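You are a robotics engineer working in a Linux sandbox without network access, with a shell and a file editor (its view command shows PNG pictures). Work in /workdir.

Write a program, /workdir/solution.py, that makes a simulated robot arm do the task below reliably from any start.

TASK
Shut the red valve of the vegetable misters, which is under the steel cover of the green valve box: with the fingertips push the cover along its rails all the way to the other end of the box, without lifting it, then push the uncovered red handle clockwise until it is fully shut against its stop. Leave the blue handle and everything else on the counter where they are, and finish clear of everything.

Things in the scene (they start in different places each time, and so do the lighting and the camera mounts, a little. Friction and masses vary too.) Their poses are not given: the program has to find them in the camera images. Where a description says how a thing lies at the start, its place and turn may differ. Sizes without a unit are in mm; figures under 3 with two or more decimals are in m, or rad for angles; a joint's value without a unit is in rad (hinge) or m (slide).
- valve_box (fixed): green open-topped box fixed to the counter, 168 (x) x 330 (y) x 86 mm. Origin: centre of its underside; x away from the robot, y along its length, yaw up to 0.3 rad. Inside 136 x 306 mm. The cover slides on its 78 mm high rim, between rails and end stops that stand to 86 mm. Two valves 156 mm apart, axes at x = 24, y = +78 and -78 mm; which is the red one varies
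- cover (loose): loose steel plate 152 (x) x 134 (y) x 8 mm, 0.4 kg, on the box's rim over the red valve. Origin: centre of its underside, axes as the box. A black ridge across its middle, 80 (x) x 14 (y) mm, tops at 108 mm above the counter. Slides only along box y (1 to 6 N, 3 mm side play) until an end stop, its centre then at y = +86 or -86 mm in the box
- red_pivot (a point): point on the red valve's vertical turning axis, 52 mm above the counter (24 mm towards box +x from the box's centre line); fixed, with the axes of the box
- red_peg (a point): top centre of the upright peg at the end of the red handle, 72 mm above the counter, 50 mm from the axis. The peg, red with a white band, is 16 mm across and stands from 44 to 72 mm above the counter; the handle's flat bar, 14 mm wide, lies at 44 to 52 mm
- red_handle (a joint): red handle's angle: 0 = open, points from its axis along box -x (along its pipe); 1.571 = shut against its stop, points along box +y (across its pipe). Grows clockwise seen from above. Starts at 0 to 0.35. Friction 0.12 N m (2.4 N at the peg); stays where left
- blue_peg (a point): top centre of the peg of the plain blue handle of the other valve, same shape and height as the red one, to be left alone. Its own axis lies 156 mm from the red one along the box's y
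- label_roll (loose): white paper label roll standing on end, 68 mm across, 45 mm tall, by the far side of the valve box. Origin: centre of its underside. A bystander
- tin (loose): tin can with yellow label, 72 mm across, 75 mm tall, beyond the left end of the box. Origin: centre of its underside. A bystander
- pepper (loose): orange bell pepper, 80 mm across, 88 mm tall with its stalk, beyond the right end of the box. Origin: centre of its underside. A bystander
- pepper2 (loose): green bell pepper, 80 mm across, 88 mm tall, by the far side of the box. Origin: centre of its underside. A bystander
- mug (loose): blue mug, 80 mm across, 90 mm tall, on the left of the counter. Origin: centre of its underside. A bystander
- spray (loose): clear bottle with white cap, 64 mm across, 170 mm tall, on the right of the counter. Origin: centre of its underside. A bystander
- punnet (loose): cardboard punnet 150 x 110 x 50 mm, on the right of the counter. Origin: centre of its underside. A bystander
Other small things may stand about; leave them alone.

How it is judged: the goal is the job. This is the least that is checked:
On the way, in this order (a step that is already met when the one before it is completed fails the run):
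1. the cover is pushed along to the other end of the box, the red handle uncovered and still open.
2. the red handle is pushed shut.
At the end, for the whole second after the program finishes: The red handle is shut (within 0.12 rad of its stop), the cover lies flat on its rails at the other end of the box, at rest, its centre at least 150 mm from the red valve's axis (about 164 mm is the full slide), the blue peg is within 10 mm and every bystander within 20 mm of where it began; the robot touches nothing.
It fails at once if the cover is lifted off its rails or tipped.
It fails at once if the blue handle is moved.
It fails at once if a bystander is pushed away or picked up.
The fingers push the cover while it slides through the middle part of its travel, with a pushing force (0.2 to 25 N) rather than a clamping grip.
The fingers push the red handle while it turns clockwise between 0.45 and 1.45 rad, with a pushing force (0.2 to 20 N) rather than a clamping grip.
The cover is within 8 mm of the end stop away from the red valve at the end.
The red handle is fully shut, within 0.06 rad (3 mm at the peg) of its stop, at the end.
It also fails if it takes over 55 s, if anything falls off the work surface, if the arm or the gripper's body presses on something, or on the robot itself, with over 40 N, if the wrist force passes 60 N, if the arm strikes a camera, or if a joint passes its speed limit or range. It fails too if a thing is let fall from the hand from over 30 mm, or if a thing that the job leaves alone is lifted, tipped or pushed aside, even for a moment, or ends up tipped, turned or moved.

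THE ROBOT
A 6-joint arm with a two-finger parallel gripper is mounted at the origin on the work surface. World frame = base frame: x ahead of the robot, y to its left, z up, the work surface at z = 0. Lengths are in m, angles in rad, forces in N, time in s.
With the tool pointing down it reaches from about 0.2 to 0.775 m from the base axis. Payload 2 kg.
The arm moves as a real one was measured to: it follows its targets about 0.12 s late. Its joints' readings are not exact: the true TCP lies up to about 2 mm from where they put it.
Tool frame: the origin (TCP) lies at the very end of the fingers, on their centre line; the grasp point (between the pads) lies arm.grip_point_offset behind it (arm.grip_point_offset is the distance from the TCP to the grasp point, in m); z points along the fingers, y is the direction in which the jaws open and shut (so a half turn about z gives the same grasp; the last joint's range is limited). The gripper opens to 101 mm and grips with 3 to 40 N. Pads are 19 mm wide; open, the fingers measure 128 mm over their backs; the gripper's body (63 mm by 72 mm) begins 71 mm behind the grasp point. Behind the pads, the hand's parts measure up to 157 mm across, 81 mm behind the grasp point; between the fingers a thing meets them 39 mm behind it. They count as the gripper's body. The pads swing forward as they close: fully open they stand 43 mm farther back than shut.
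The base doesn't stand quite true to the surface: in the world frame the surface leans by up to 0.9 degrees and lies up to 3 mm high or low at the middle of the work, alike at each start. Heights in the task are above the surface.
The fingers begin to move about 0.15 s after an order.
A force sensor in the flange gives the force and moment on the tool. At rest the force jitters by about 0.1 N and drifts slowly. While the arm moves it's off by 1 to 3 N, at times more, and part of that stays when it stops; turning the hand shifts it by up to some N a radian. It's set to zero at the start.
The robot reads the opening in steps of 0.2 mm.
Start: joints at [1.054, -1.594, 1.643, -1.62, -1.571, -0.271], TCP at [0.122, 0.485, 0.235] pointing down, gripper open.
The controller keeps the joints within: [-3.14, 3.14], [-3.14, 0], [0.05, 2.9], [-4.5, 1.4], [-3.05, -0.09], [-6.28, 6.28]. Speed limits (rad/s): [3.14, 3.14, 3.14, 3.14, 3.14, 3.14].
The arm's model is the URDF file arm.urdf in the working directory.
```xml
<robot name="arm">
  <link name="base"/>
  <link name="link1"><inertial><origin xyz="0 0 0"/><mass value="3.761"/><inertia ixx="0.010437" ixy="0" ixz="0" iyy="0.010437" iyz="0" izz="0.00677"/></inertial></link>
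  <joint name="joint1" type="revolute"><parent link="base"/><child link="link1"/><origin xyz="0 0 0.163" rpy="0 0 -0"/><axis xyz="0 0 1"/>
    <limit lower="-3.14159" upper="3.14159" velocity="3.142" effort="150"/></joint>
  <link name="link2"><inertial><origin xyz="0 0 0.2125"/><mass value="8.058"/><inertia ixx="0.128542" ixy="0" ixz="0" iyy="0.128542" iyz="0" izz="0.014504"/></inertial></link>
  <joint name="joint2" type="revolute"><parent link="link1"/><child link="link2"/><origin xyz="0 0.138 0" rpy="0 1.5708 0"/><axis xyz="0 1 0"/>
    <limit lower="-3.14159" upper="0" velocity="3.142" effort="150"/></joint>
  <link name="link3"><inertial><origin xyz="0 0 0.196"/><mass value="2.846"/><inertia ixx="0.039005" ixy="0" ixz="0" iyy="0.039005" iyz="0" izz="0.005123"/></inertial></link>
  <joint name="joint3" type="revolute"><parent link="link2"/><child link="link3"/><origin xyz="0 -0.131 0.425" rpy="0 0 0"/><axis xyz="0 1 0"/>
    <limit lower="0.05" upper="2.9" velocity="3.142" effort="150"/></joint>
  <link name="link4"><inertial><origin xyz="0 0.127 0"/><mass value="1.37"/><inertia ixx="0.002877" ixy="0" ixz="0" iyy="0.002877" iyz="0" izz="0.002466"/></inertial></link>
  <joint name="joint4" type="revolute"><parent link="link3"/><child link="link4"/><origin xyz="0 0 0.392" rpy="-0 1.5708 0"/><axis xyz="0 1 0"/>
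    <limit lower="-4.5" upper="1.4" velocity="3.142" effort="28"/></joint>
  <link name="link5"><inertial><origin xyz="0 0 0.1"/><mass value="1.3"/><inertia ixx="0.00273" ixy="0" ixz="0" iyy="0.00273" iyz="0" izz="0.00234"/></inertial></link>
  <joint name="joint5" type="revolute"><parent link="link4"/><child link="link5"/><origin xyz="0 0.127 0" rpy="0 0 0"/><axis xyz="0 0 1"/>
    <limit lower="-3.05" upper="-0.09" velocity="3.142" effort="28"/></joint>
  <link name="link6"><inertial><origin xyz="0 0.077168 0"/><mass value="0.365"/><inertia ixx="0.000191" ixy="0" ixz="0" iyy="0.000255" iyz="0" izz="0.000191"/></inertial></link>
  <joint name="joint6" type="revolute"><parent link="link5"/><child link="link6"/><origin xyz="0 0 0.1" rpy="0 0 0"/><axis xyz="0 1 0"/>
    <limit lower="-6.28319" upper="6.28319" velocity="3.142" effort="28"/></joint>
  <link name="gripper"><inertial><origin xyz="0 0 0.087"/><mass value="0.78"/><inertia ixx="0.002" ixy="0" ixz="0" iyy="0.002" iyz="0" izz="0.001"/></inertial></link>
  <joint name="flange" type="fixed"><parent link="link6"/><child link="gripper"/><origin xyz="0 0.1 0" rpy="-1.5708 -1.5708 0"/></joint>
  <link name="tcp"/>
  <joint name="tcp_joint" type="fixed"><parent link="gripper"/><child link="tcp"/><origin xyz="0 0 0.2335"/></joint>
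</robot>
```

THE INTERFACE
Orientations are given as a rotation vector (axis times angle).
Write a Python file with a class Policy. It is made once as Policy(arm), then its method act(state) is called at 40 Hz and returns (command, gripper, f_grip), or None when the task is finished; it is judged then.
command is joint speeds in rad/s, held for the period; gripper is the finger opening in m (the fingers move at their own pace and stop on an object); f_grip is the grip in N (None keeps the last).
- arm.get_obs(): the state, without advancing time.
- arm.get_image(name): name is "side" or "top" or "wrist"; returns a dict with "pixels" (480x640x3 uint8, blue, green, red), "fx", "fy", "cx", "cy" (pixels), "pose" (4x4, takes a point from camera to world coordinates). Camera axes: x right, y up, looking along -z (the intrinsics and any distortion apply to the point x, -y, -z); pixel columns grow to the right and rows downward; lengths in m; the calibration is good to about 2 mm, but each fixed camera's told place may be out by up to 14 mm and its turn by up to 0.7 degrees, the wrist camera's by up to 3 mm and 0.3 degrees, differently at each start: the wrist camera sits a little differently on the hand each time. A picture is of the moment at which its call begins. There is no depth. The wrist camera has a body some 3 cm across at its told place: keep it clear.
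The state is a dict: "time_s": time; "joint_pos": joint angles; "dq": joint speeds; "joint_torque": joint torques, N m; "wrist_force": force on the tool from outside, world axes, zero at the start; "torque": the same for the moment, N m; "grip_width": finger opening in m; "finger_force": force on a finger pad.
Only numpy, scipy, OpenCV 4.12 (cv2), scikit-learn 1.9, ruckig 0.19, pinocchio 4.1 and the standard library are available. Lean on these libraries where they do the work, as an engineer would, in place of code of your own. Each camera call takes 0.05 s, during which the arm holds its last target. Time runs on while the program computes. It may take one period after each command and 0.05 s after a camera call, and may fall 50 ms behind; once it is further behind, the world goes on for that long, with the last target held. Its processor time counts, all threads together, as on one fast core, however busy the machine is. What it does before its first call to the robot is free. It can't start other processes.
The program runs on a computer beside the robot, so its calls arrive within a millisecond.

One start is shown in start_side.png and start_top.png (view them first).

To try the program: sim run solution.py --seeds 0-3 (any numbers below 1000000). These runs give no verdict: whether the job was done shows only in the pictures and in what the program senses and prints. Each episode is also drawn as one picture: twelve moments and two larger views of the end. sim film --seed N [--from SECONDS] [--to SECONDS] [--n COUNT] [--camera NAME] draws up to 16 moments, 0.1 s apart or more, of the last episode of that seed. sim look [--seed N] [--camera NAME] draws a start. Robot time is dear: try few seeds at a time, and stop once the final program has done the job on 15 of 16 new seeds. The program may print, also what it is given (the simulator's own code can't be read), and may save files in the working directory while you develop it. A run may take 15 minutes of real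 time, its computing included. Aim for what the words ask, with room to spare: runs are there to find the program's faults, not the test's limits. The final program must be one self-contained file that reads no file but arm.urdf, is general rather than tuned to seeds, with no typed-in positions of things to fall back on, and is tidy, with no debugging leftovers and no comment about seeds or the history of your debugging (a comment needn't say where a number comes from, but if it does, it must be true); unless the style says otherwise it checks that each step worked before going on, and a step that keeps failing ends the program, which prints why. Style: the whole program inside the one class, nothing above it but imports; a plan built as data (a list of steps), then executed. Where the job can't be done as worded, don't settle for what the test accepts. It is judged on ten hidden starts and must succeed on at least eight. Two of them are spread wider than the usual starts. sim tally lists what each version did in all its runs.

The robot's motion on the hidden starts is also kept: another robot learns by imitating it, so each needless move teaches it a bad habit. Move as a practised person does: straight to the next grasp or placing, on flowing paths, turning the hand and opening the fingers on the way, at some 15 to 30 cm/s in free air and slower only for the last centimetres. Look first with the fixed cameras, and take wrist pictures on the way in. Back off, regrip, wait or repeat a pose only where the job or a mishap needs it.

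View /workdir/start_side.png

View /workdir/start_top.png

```bash
cd /workdir; ls -la; sim --help; cat arm.urdf | head -50; nproc
```

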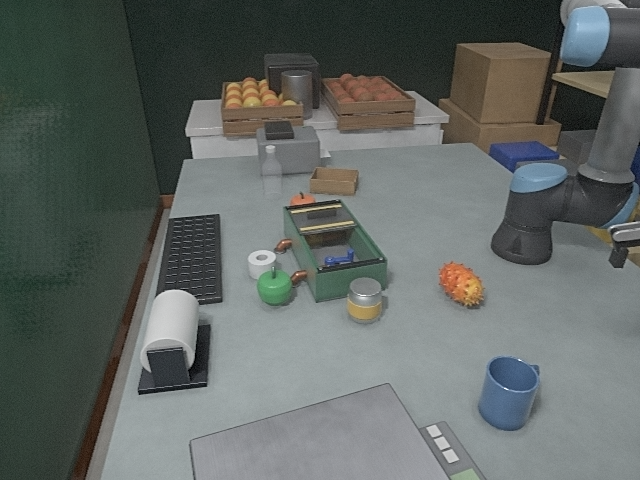

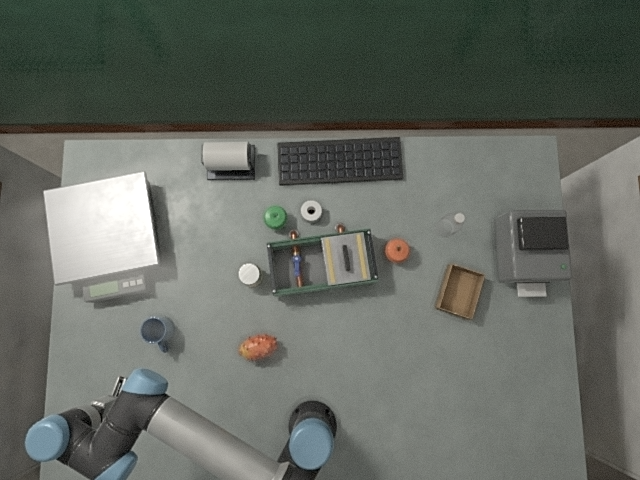

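```text
total 888
drwxr-xr-x  3 agent agent   4096 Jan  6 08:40 .
drwxr-xr-x 23 root  root    4096 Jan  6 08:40 ..
-rw-r--r--  1 agent agent   2854 Jan  1  1970 arm.urdf
drwxr-xr-x  2 agent agent   4096 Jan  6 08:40 pics
-rw-r--r--  1 agent agent 448142 Jan  1  1970 start_side.png
-rw-r--r--  1 agent agent 438349 Jan  1  1970 start_top.png
usage: sim [-h] {run,look,film,tally} ...

positional arguments:
  {run,look,film,tally}

options:
  -h, --help            show this help message and exit
<robot name="arm">
  <link name="base"/>
  <link name="link1"><inertial><origin xyz="0 0 0"/><mass value="3.761"/><inertia ixx="0.010437" ixy="0" ixz="0" iyy="0.010437" iyz="0" izz="0.00677"/></inertial></link>
  <joint name="joint1" type="revolute"><parent link="base"/><child link="link1"/><origin xyz="0 0 0.163" rpy="0 0 -0"/><axis xyz="0 0 1"/>
    <limit lower="-3.14159" upper="3.14159" velocity="3.142" effort="150"/></joint>
  <link name="link2"><inertial><origin xyz="0 0 0.2125"/><mass value="8.058"/><inertia ixx="0.128542" ixy="0" ixz="0" iyy="0.128542" iyz="0" izz="0.014504"/></inertial></link>
  <joint name="joint2" type="revolute"><parent link="link1"/><child link="link2"/><origin xyz="0 0.138 0" rpy="0 1.5708 0"/><axis xyz="0 1 0"/>
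    <limit lower="-3.14159" upper="0" velocity="3.142" effort="150"/></joint>
  <link name="link3"><inertial><origin xyz="0 0 0.196"/><mass value="2.846"/><inertia ixx="0.039005" ixy="0" ixz="0" iyy="0.039005" iyz="0" izz="0.005123"/></inertial></link>
  <joint name="joint3" type="revolute"><parent link="link2"/><child link="link3"/><origin xyz="0 -0.131 0.425" rpy="0 0 0"/><axis xyz="0 1 0"/>
    <limit lower="0.05" upper="2.9" velocity="3.142" effort="150"/></joint>
  <link name="link4"><inertial><origin xyz="0 0.127 0"/><mass value="1.37"/><inertia ixx="0.002877" ixy="0" ixz="0" iyy="0.002877" iyz="0" izz="0.002466"/></inertial></link>
  <joint name="joint4" type="revolute"><parent link="link3"/><child link="link4"/><origin xyz="0 0 0.392" rpy="-0 1.5708 0"/><axis xyz="0 1 0"/>
    <limit lower="-4.5" upper="1.4" velocity="3.142" effort="28"/></joint>
  <link name="link5"><inertial><origin xyz="0 0 0.1"/><mass value="1.3"/><inertia ixx="0.00273" ixy="0" ixz="0" iyy="0.00273" iyz="0" izz="0.00234"/></inertial></link>
  <joint name="joint5" type="revolute"><parent link="link4"/><child link="link5"/><origin xyz="0 0.127 0" rpy="0 0 0"/><axis xyz="0 0 1"/>
    <limit lower="-3.05" upper="-0.09" velocity="3.142" effort="28"/></joint>
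  <link name="link6"><inertial><origin xyz="0 0.077168 0"/><mass value="0.365"/><inertia ixx="0.000191" ixy="0" ixz="0" iyy="0.000255" iyz="0" izz="0.000191"/></inertial></link>
  <joint name="joint6" type="revolute"><parent link="link5"/><child link="link6"/><origin xyz="0 0 0.1" rpy="0 0 0"/><axis xyz="0 1 0"/>
    <limit lower="-6.28319" upper="6.28319" velocity="3.142" effort="28"/></joint>
  <link name="gripper"><inertial><origin xyz="0 0 0.087"/><mass value="0.78"/><inertia ixx="0.002" ixy="0" ixz="0" iyy="0.002" iyz="0" izz="0.001"/></inertial></link>
  <joint name="flange" type="fixed"><parent link="link6"/><child link="gripper"/><origin xyz="0 0.1 0" rpy="-1.5708 -1.5708 0"/></joint>
  <link name="tcp"/>
  <joint name="tcp_joint" type="fixed"><parent link="gripper"/><child link="tcp"/><origin xyz="0 0 0.2335"/></joint>
</robot>4
```

```bash
cd /workdir; for c in run look film tally; do sim $c --help; done; ls pics; python -c "import cv2,pinocchio,ruckig,scipy;print('ok')"; python -c "import matplotlib"; for s in 1 2 3; do sim look --seed $s; done; sim look --seed 1 --camera wrist
```

```text
usage: sim run [-h] [--seeds SEEDS] [--film] program

positional arguments:
  program

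options:
  -h, --help     show this help message and exit
  --seeds SEEDS
  --film
usage: sim look [-h] [--seed SEED] [--camera CAMERA]

options:
  -h, --help       show this help message and exit
  --seed SEED
  --camera CAMERA
usage: sim film [-h] [--seed SEED] [--from START] [--to STOP] [--n N]
                [--camera CAMERA]

options:
  -h, --help       show this help message and exit
  --seed SEED
  --from START
  --to STOP
  --n N
  --camera CAMERA
usage: sim tally [-h] [program]

positional arguments:
  program

options:
  -h, --help  show this help message and exit
ok
picture: /workdir/pics/look_1.png
picture: /workdir/pics/look_2.png
picture: /workdir/pics/look_3.png
picture: /workdir/pics/look_4.png
Traceback (most recent call last):
  File "<string>", line 1, in <module>
    import matplotlib
ModuleNotFoundError: No module named 'matplotlib'
```

View /workdir/pics/look_1.png

View /workdir/pics/look_2.png

View /workdir/pics/look_4.png

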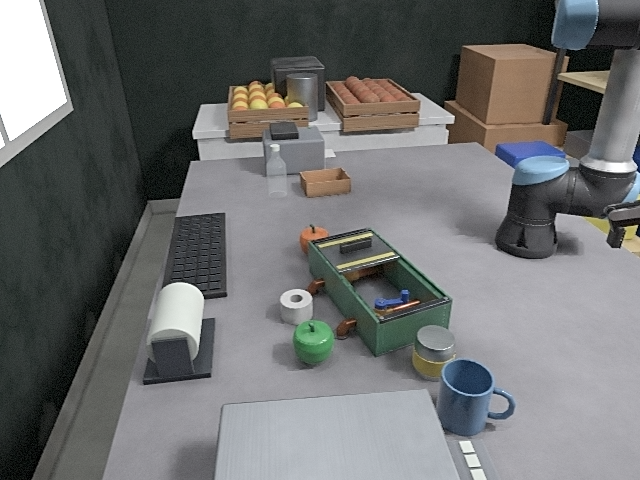

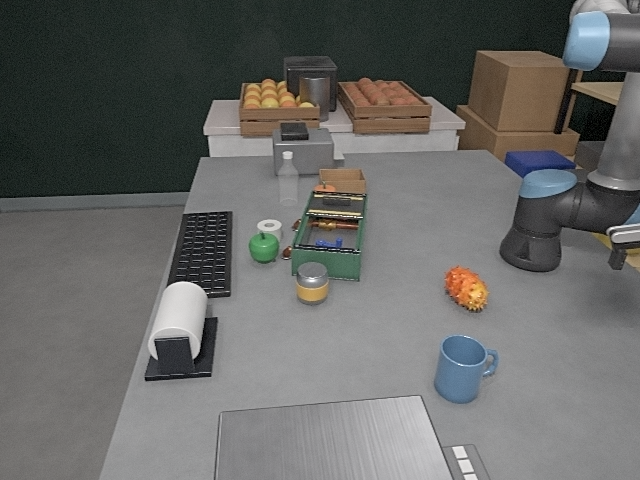

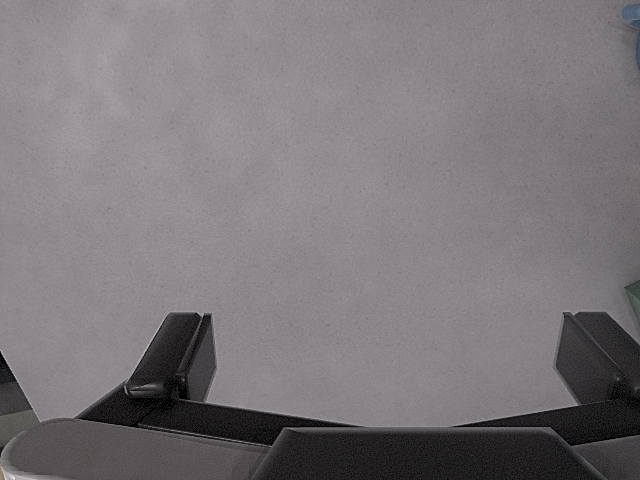

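```bash
cd /workdir; mkdir -p data; cat > probe.py <<'E'
import numpy as np, pickle, os, time
class Policy:
    def __init__(s, arm): s.arm=arm
    def act(s, st):
        d={n:s.arm.get_image(n) for n in ("top","side","wrist")}
        d['st']=st
        k=len([f for f in os.listdir('data') if f.startswith('start')])
        pickle.dump(d,open(f'data/start{k:02d}_{os.getpid()}.pkl','wb'))
        np.set_printoptions(precision=4,suppress=True)
        print(k,s.arm.grip_point_offset, st)
        for n in ("top","side","wrist"): print(n,{a:b for a,b in d[n].items() if a!='pixels'})
        return None
E
time sim run probe.py --seeds 0-1; ls data
```

```text
seed 0: ran (1.45 s)
  peaks (forces smoothed over 0.04 s; joint_speed as a share of its limit): {'wrist_N': 0.02, 'joint_speed': 0.0}
  printed:
    1 0.015 {'time_s': 0.0, 'joint_pos': array([ 1.0537, -1.5939,  1.6434, -1.6203, -1.5708, -0.2713]), 'dq': array([ 0.0005, -0.0006, -0.0015, -0.    , -0.001 ,  0.0002]), 'joint_torque': array([  0.1606, -21.2163, -22.5128,  -2.4346,   0.0117,   0.0129]), 'wrist_force': array([0., 0., 0.]), 'torque': array([-0.    , -0.0004,  0.0003]), 'finger_force': 0.0, 'grip_width': 0.1008}
    top {'fx': 450.6560477349829, 'fy': 450.6560477349829, 'cx': 314.3365966339952, 'cy': 249.2625257698585, 'pose': array([[-0.013 ,  0.9878, -0.1555,  0.3408],
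           [-0.9999, -0.0114,  0.0115,  0.0023],
           [ 0.0096,  0.1556,  0.9878,  1.4736],
           [ 0.    ,  0.    ,  0.    ,  1.    ]])}
    side {'fx': 470.5556185806921, 'fy': 470.5556185806921, 'cx': 316.0870397435834, 'cy': 237.45126227400524, 'pose': array([[-0.9937, -0.038 ,  0.1057,  0.6809],
           [ 0.111 , -0.4727,  0.8742,  0.9886],
           [ 0.0168,  0.8804,  0.4739,  0.6082],
           [ 0.    ,  0.    ,  0.    ,  1.    ]])}
    wrist {'fx': 511.2974425289676, 'fy': 511.2974425289676, 'cx': 330.31606348053646, 'cy': 238.59945134718285, 'pose': array([[ 0.97  ,  0.2264,  0.088 ,  0.124 ],
           [-0.2429,  0.9035,  0.3531,  0.5684],
           [ 0.0005, -0.3638,  0.9315,  0.4078],
           [ 0.    ,  0.    ,  0.    ,  1.    ]])}
seed 1: ran (1.45 s)
  peaks (forces smoothed over 0.04 s; joint_speed as a share of its limit): {'wrist_N': 0.02, 'joint_speed': 0.0}
  printed:
    0 0.015 {'time_s': 0.0, 'joint_pos': array([ 1.0537, -1.5939,  1.6434, -1.6203, -1.5708, -0.2713]), 'dq': array([-0.0005,  0.0001, -0.0013,  0.0005,  0.0016,  0.0014]), 'joint_torque': array([  0.1676, -21.2584, -22.4969,  -2.4299,   0.0472,   0.03  ]), 'wrist_force': array([0., 0., 0.]), 'torque': array([0.0049, 0.0033, 0.0018]), 'finger_force': 0.0, 'grip_width': 0.1008}
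    top {'fx': 450.6560477349829, 'fy': 450.6560477349829, 'cx': 314.3365966339952, 'cy': 249.2625257698585, 'pose': array([[-0.0196,  0.9864, -0.163 ,  0.3133],
           [-0.9998, -0.0195,  0.0023,  0.016 ],
           [-0.0009,  0.1631,  0.9866,  1.4881],
           [ 0.    ,  0.    ,  0.    ,  1.    ]])}
    side {'fx': 470.5556185806921, 'fy': 470.5556185806921, 'cx': 316.0870397435834, 'cy': 237.45126227400524, 'pose': array([[-0.9901, -0.0875,  0.1101,  0.6806],
           [ 0.1385, -0.4708,  0.8713,  1.0022],
           [-0.0244,  0.8779,  0.4782,  0.6234],
           [ 0.    ,  0.    ,  0.    ,  1.    ]])}
    wrist {'fx': 511.2974425289676, 'fy': 511.2974425289676, 'cx': 330.31606348053646, 'cy': 238.59945134718285, 'pose': array([[ 0.97  ,  0.2264,  0.088 ,  0.124 ],
           [-0.2429,  0.9035,  0.3531,  0.5684],
           [ 0.0005, -0.3638,  0.9315,  0.4078],
           [ 0.    ,  0.    ,  0.    ,  1.    ]])}
2 run
start00_1156.pkl
start01_1155.pkl

real	0m3.098s
user	0m0.025s
sys	0m0.008s
```

```bash
cd /workdir; rm data/*; cat > probe.py <<'E'
import numpy as np, pickle, os, time
class Policy:
    def __init__(s, arm): s.arm=arm
    def act(s, st):
        d={n:s.arm.get_image(n) for n in ("top","side","wrist")}
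        tag=int(abs(d['top']['pose'][0,3])*1e6)
        pickle.dump(d,open(f'data/start_{tag}.pkl','wb'))
        print(tag)
        return None
E
sim run probe.py --seeds 0-15 > p.log; python - <<'E'
import re,os,pickle,cv2,numpy as np
t=open('p.log').read()
for s,tag in re.findall(r'seed (\d+):.*?printed:\s+(\d+)',t,re.S): os.rename(f'data/start_{tag}.pkl',f'data/s{s}.pkl')
ims=[pickle.load(open(f'data/s{s}.pkl','rb'))['top']['pixels'][140:380,160:480] for s in range(16)]
m=np.vstack([np.hstack(ims[i*4:i*4+4]) for i in range(4)])
cv2.imwrite('m.png',cv2.resize(m,None,fx=1.5,fy=1.5,interpolation=cv2.INTER_CUBIC))
E
```

View /workdir/m.png

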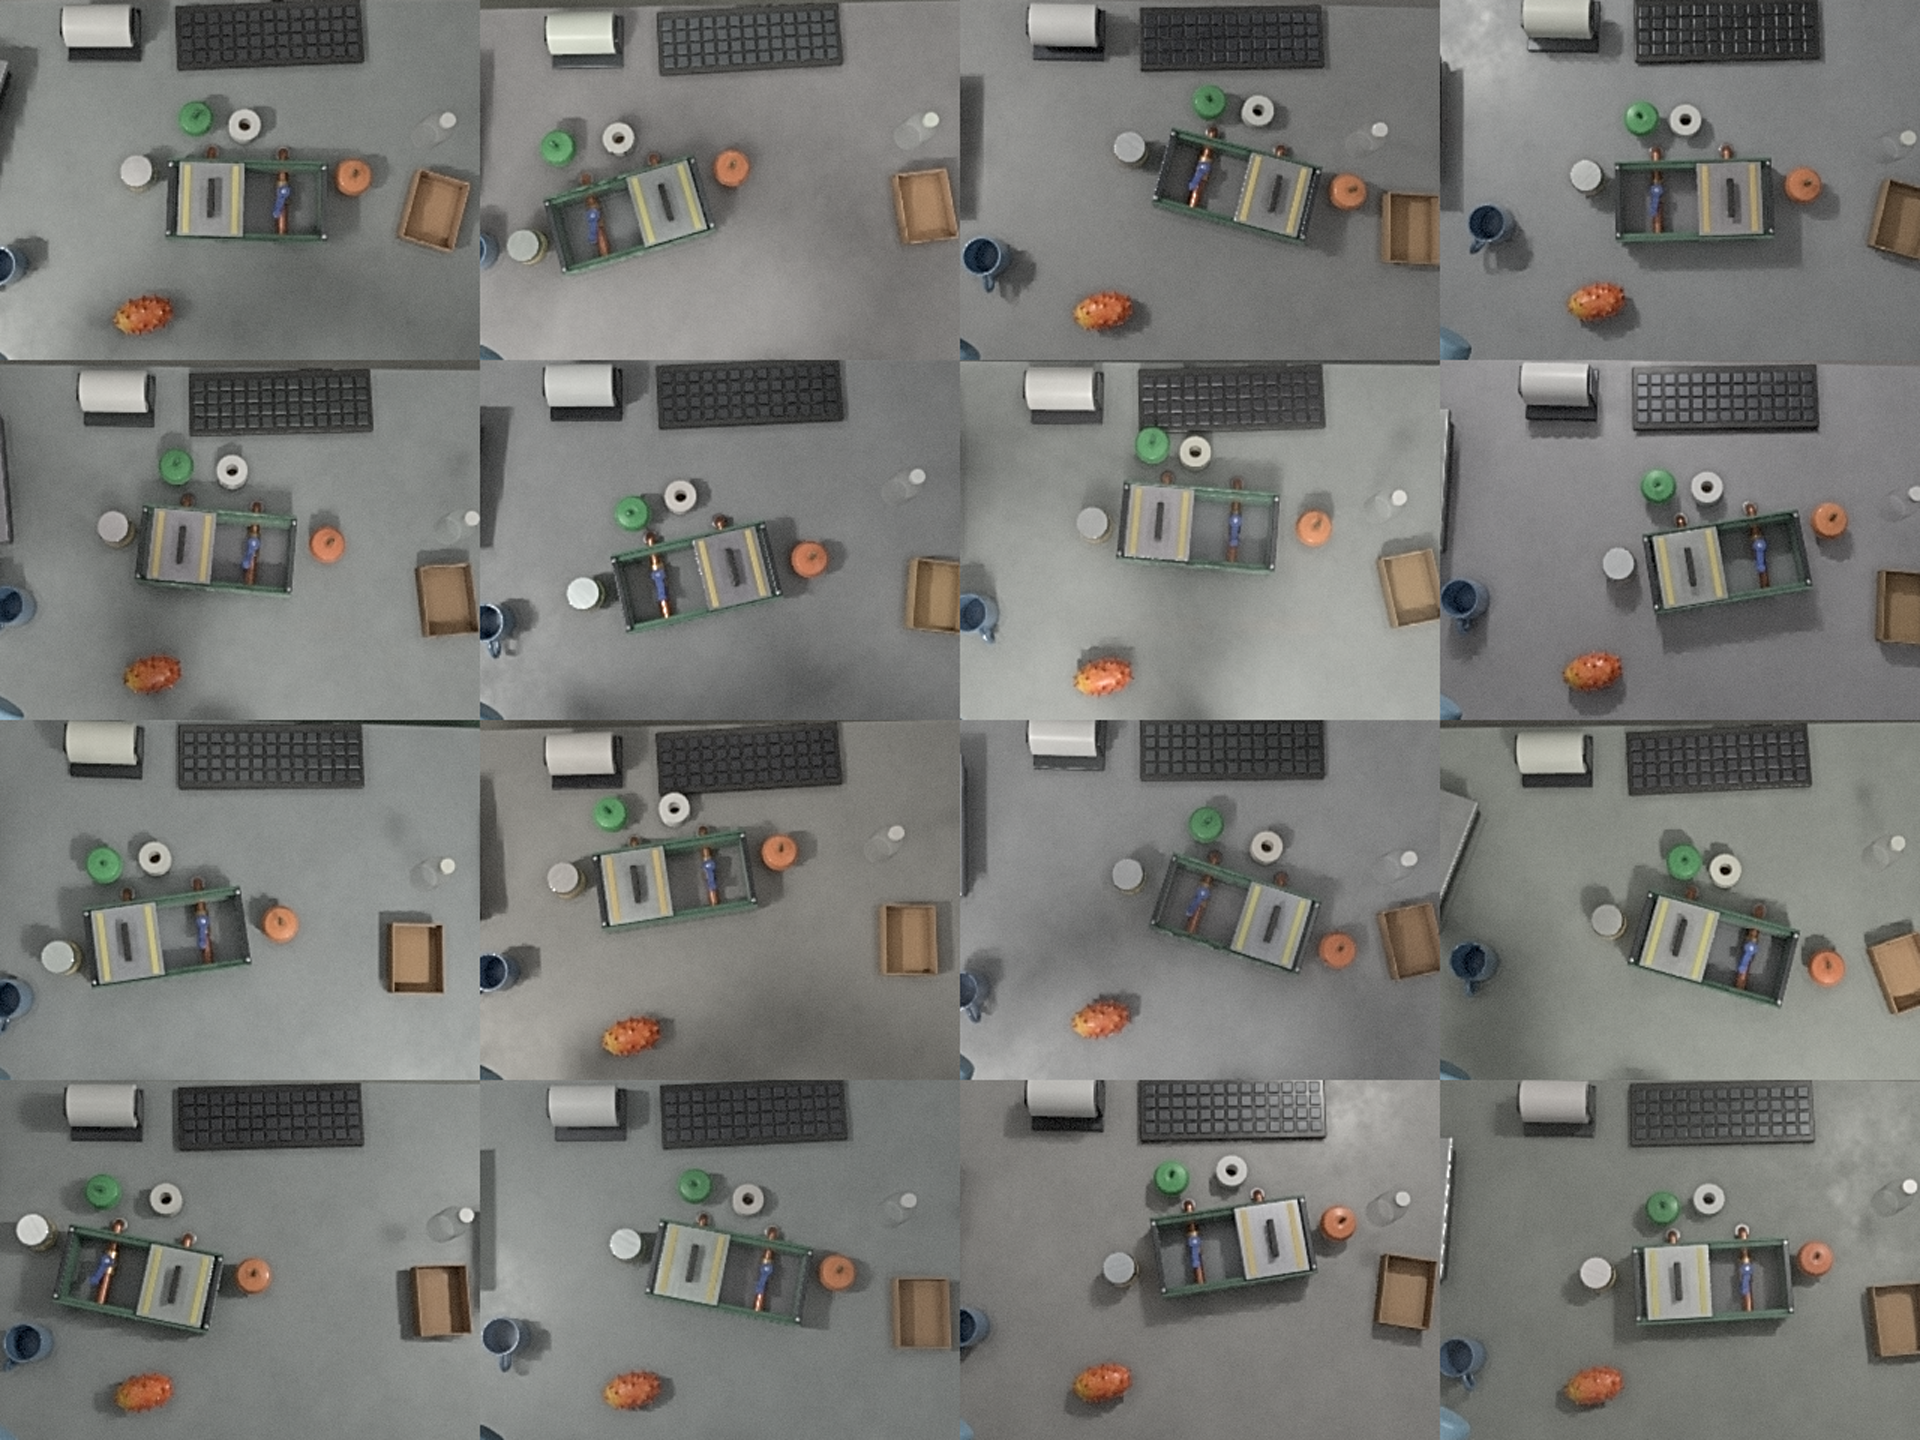

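```bash
cd /workdir; cat > u.py <<'E'
import pickle,cv2,numpy as np
def load(s): return pickle.load(open(f'data/s{s}.pkl','rb'))
def proj(im,P):
    T=im['pose'];c=(np.asarray(P)-T[:3,3])@T[:3,:3]
    return np.stack([im['cx']+im['fx']*c[...,0]/-c[...,2], im['cy']-im['fy']*c[...,1]/-c[...,2]],-1)
def rect(im,xs,ys,z):
    X,Y=np.meshgrid(xs,ys,indexing='ij');uv=proj(im,np.stack([X,Y,0*X+z],-1)).astype('f4')
    return cv2.remap(im['pixels'],uv[...,0],uv[...,1],cv2.INTER_CUBIC)
E
python - <<'E'
from u import *
ims=[rect(load(s)['top'],np.arange(.35,.7,.001),np.arange(-.25,.25,.001),.086) for s in (0,3,14,15)]
cv2.imwrite('m.png',cv2.resize(np.vstack([np.hstack(ims[:2]),np.hstack(ims[2:])]),None,fx=1.5,fy=1.5))
E
```

View /workdir/m.png

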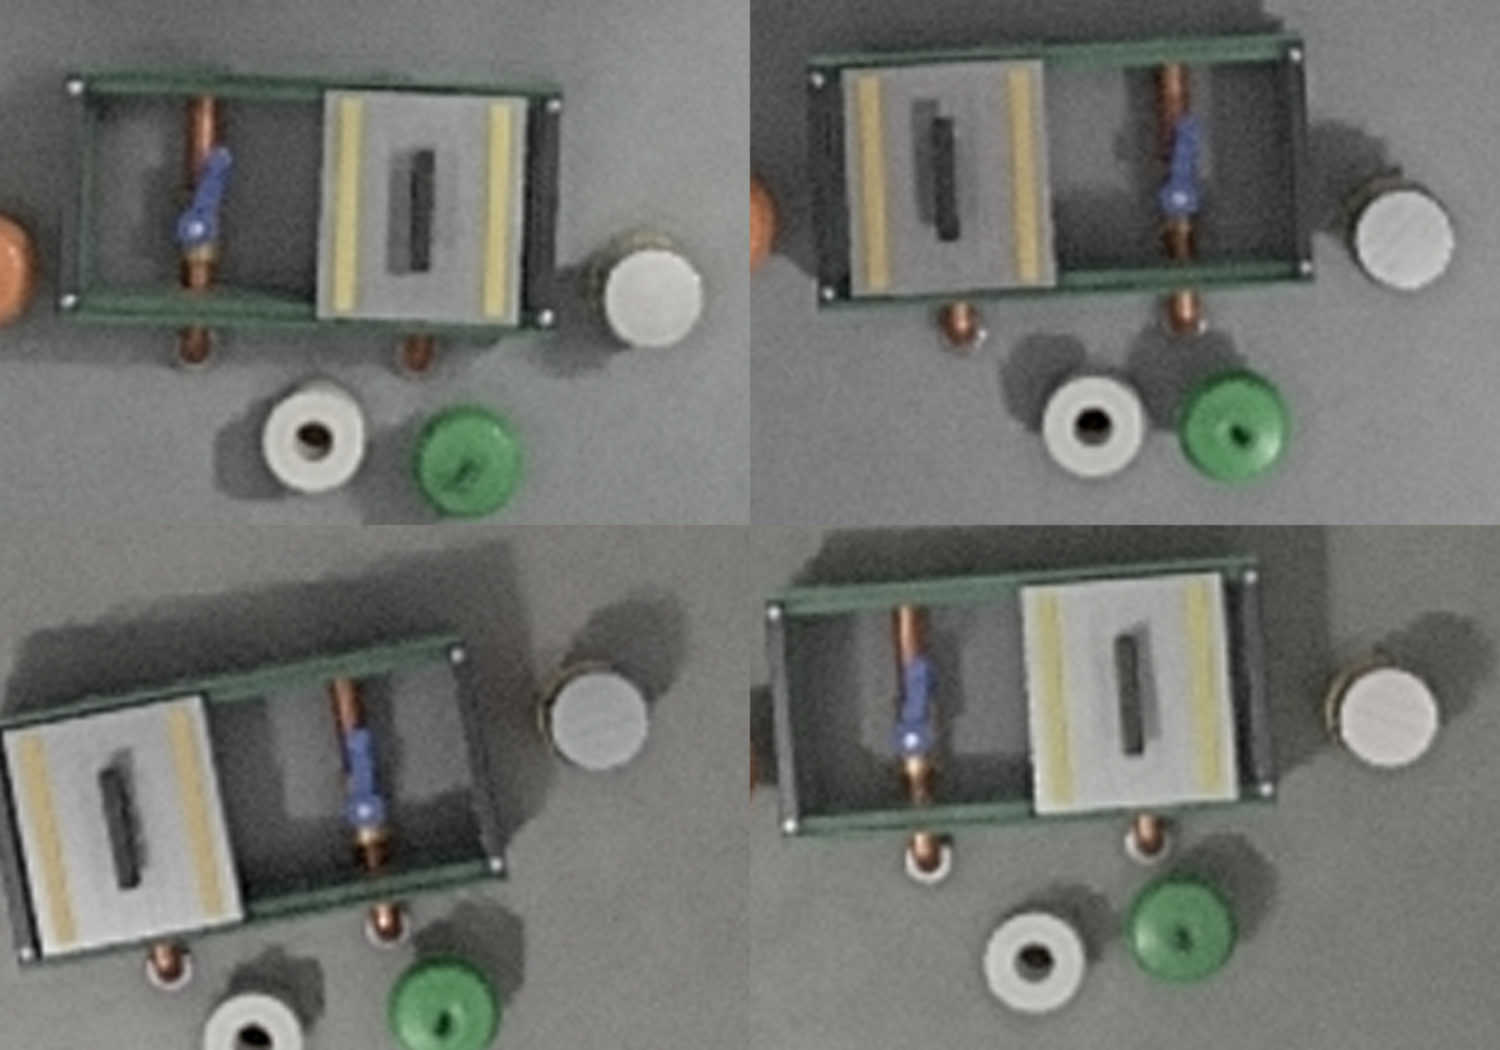

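```bash
cd /workdir; cat > coarse.py <<'E'
from u import *
import time
def feats(p):
    b,g,r=cv2.split(p.astype('f4')); s=(b+g+r)/3+20
    return np.clip(np.dstack([(g-np.maximum(r,b))/s/.2,(np.minimum(r,g)-b)/s/.25,(b-np.maximum(r,g))/s/.25]),0,1)
def coarse(im):
    c=.004; xs=np.arange(.15,.9,c); ys=np.arange(-.55,.55,c)
    F=feats(rect(im,xs,ys,.086)); best=[]
    X,Y=np.meshgrid(np.arange(-36,37)*c,np.arange(-50,51)*c,indexing='ij')
    for side in (1,-1):
      for yaw in np.arange(-.6,.61,.06):
        x=np.cos(yaw)*X+np.sin(yaw)*Y; y=(-np.sin(yaw)*X+np.cos(yaw)*Y)*side
        T=np.dstack([(abs(abs(x)-.077)<.008)&(abs(y)<.165)&((abs(x)>.076)|(abs(y-.078)>.067)),(abs(x)<.07)&(abs(abs(y-.078)-.051)<.007),(abs(x)<.03)&(abs(y+.078)<.01)]).astype('f4')
        R=cv2.matchTemplate(F,cv2.GaussianBlur(T,(0,0),1),cv2.TM_CCOEFF_NORMED)
        _,v,_,(j,i)=cv2.minMaxLoc(R); best.append((v,side,xs[i+36],ys[j+50],yaw))
    best.sort(reverse=True)
    return best[0],[b for b in best if b[1]!=best[0][1]][0][0]
if __name__=='__main__':
  for s in range(16):
    t=time.process_time();b,o=coarse(load(s)['top']);print(s,np.round(b,3),round(o,2),round(time.process_time()-t,2))
E
python coarse.py
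```

```text
0 [ 0.685  1.     0.486 -0.046 -0.06 ] 0.52 0.33
1 [ 0.659 -1.     0.442  0.186  0.3  ] 0.45 0.21
2 [ 0.772 -1.     0.522 -0.106 -0.24 ] 0.39 0.21
3 [ 0.77  -1.     0.462 -0.038  0.06 ] 0.45 0.2
4 [ 0.673  1.     0.494  0.038 -0.06 ] 0.5 0.21
5 [ 0.639 -1.     0.434  0.026  0.18 ] 0.46 0.2
6 [ 0.747  1.     0.554 -0.03  -0.06 ] 0.46 0.2
7 [ 0.653  1.     0.478 -0.106  0.18 ] 0.57 0.21
8 [0.682 1.    0.442 0.11  0.18 ] 0.43 0.2
9 [0.709 1.    0.582 0.078 0.12 ] 0.47 0.2
10 [ 0.737 -1.     0.474 -0.106 -0.3  ] 0.38 0.2
11 [ 0.735  1.     0.406 -0.082 -0.3  ] 0.43 0.2
12 [ 0.683 -1.     0.482  0.19  -0.18 ] 0.43 0.2
13 [ 0.783  1.     0.506 -0.026 -0.24 ] 0.49 0.2
14 [ 0.59 -1.    0.53 -0.09  0.18] 0.47 0.2
15 [ 0.614  1.     0.462 -0.074  0.06 ] 0.48 0.19
```

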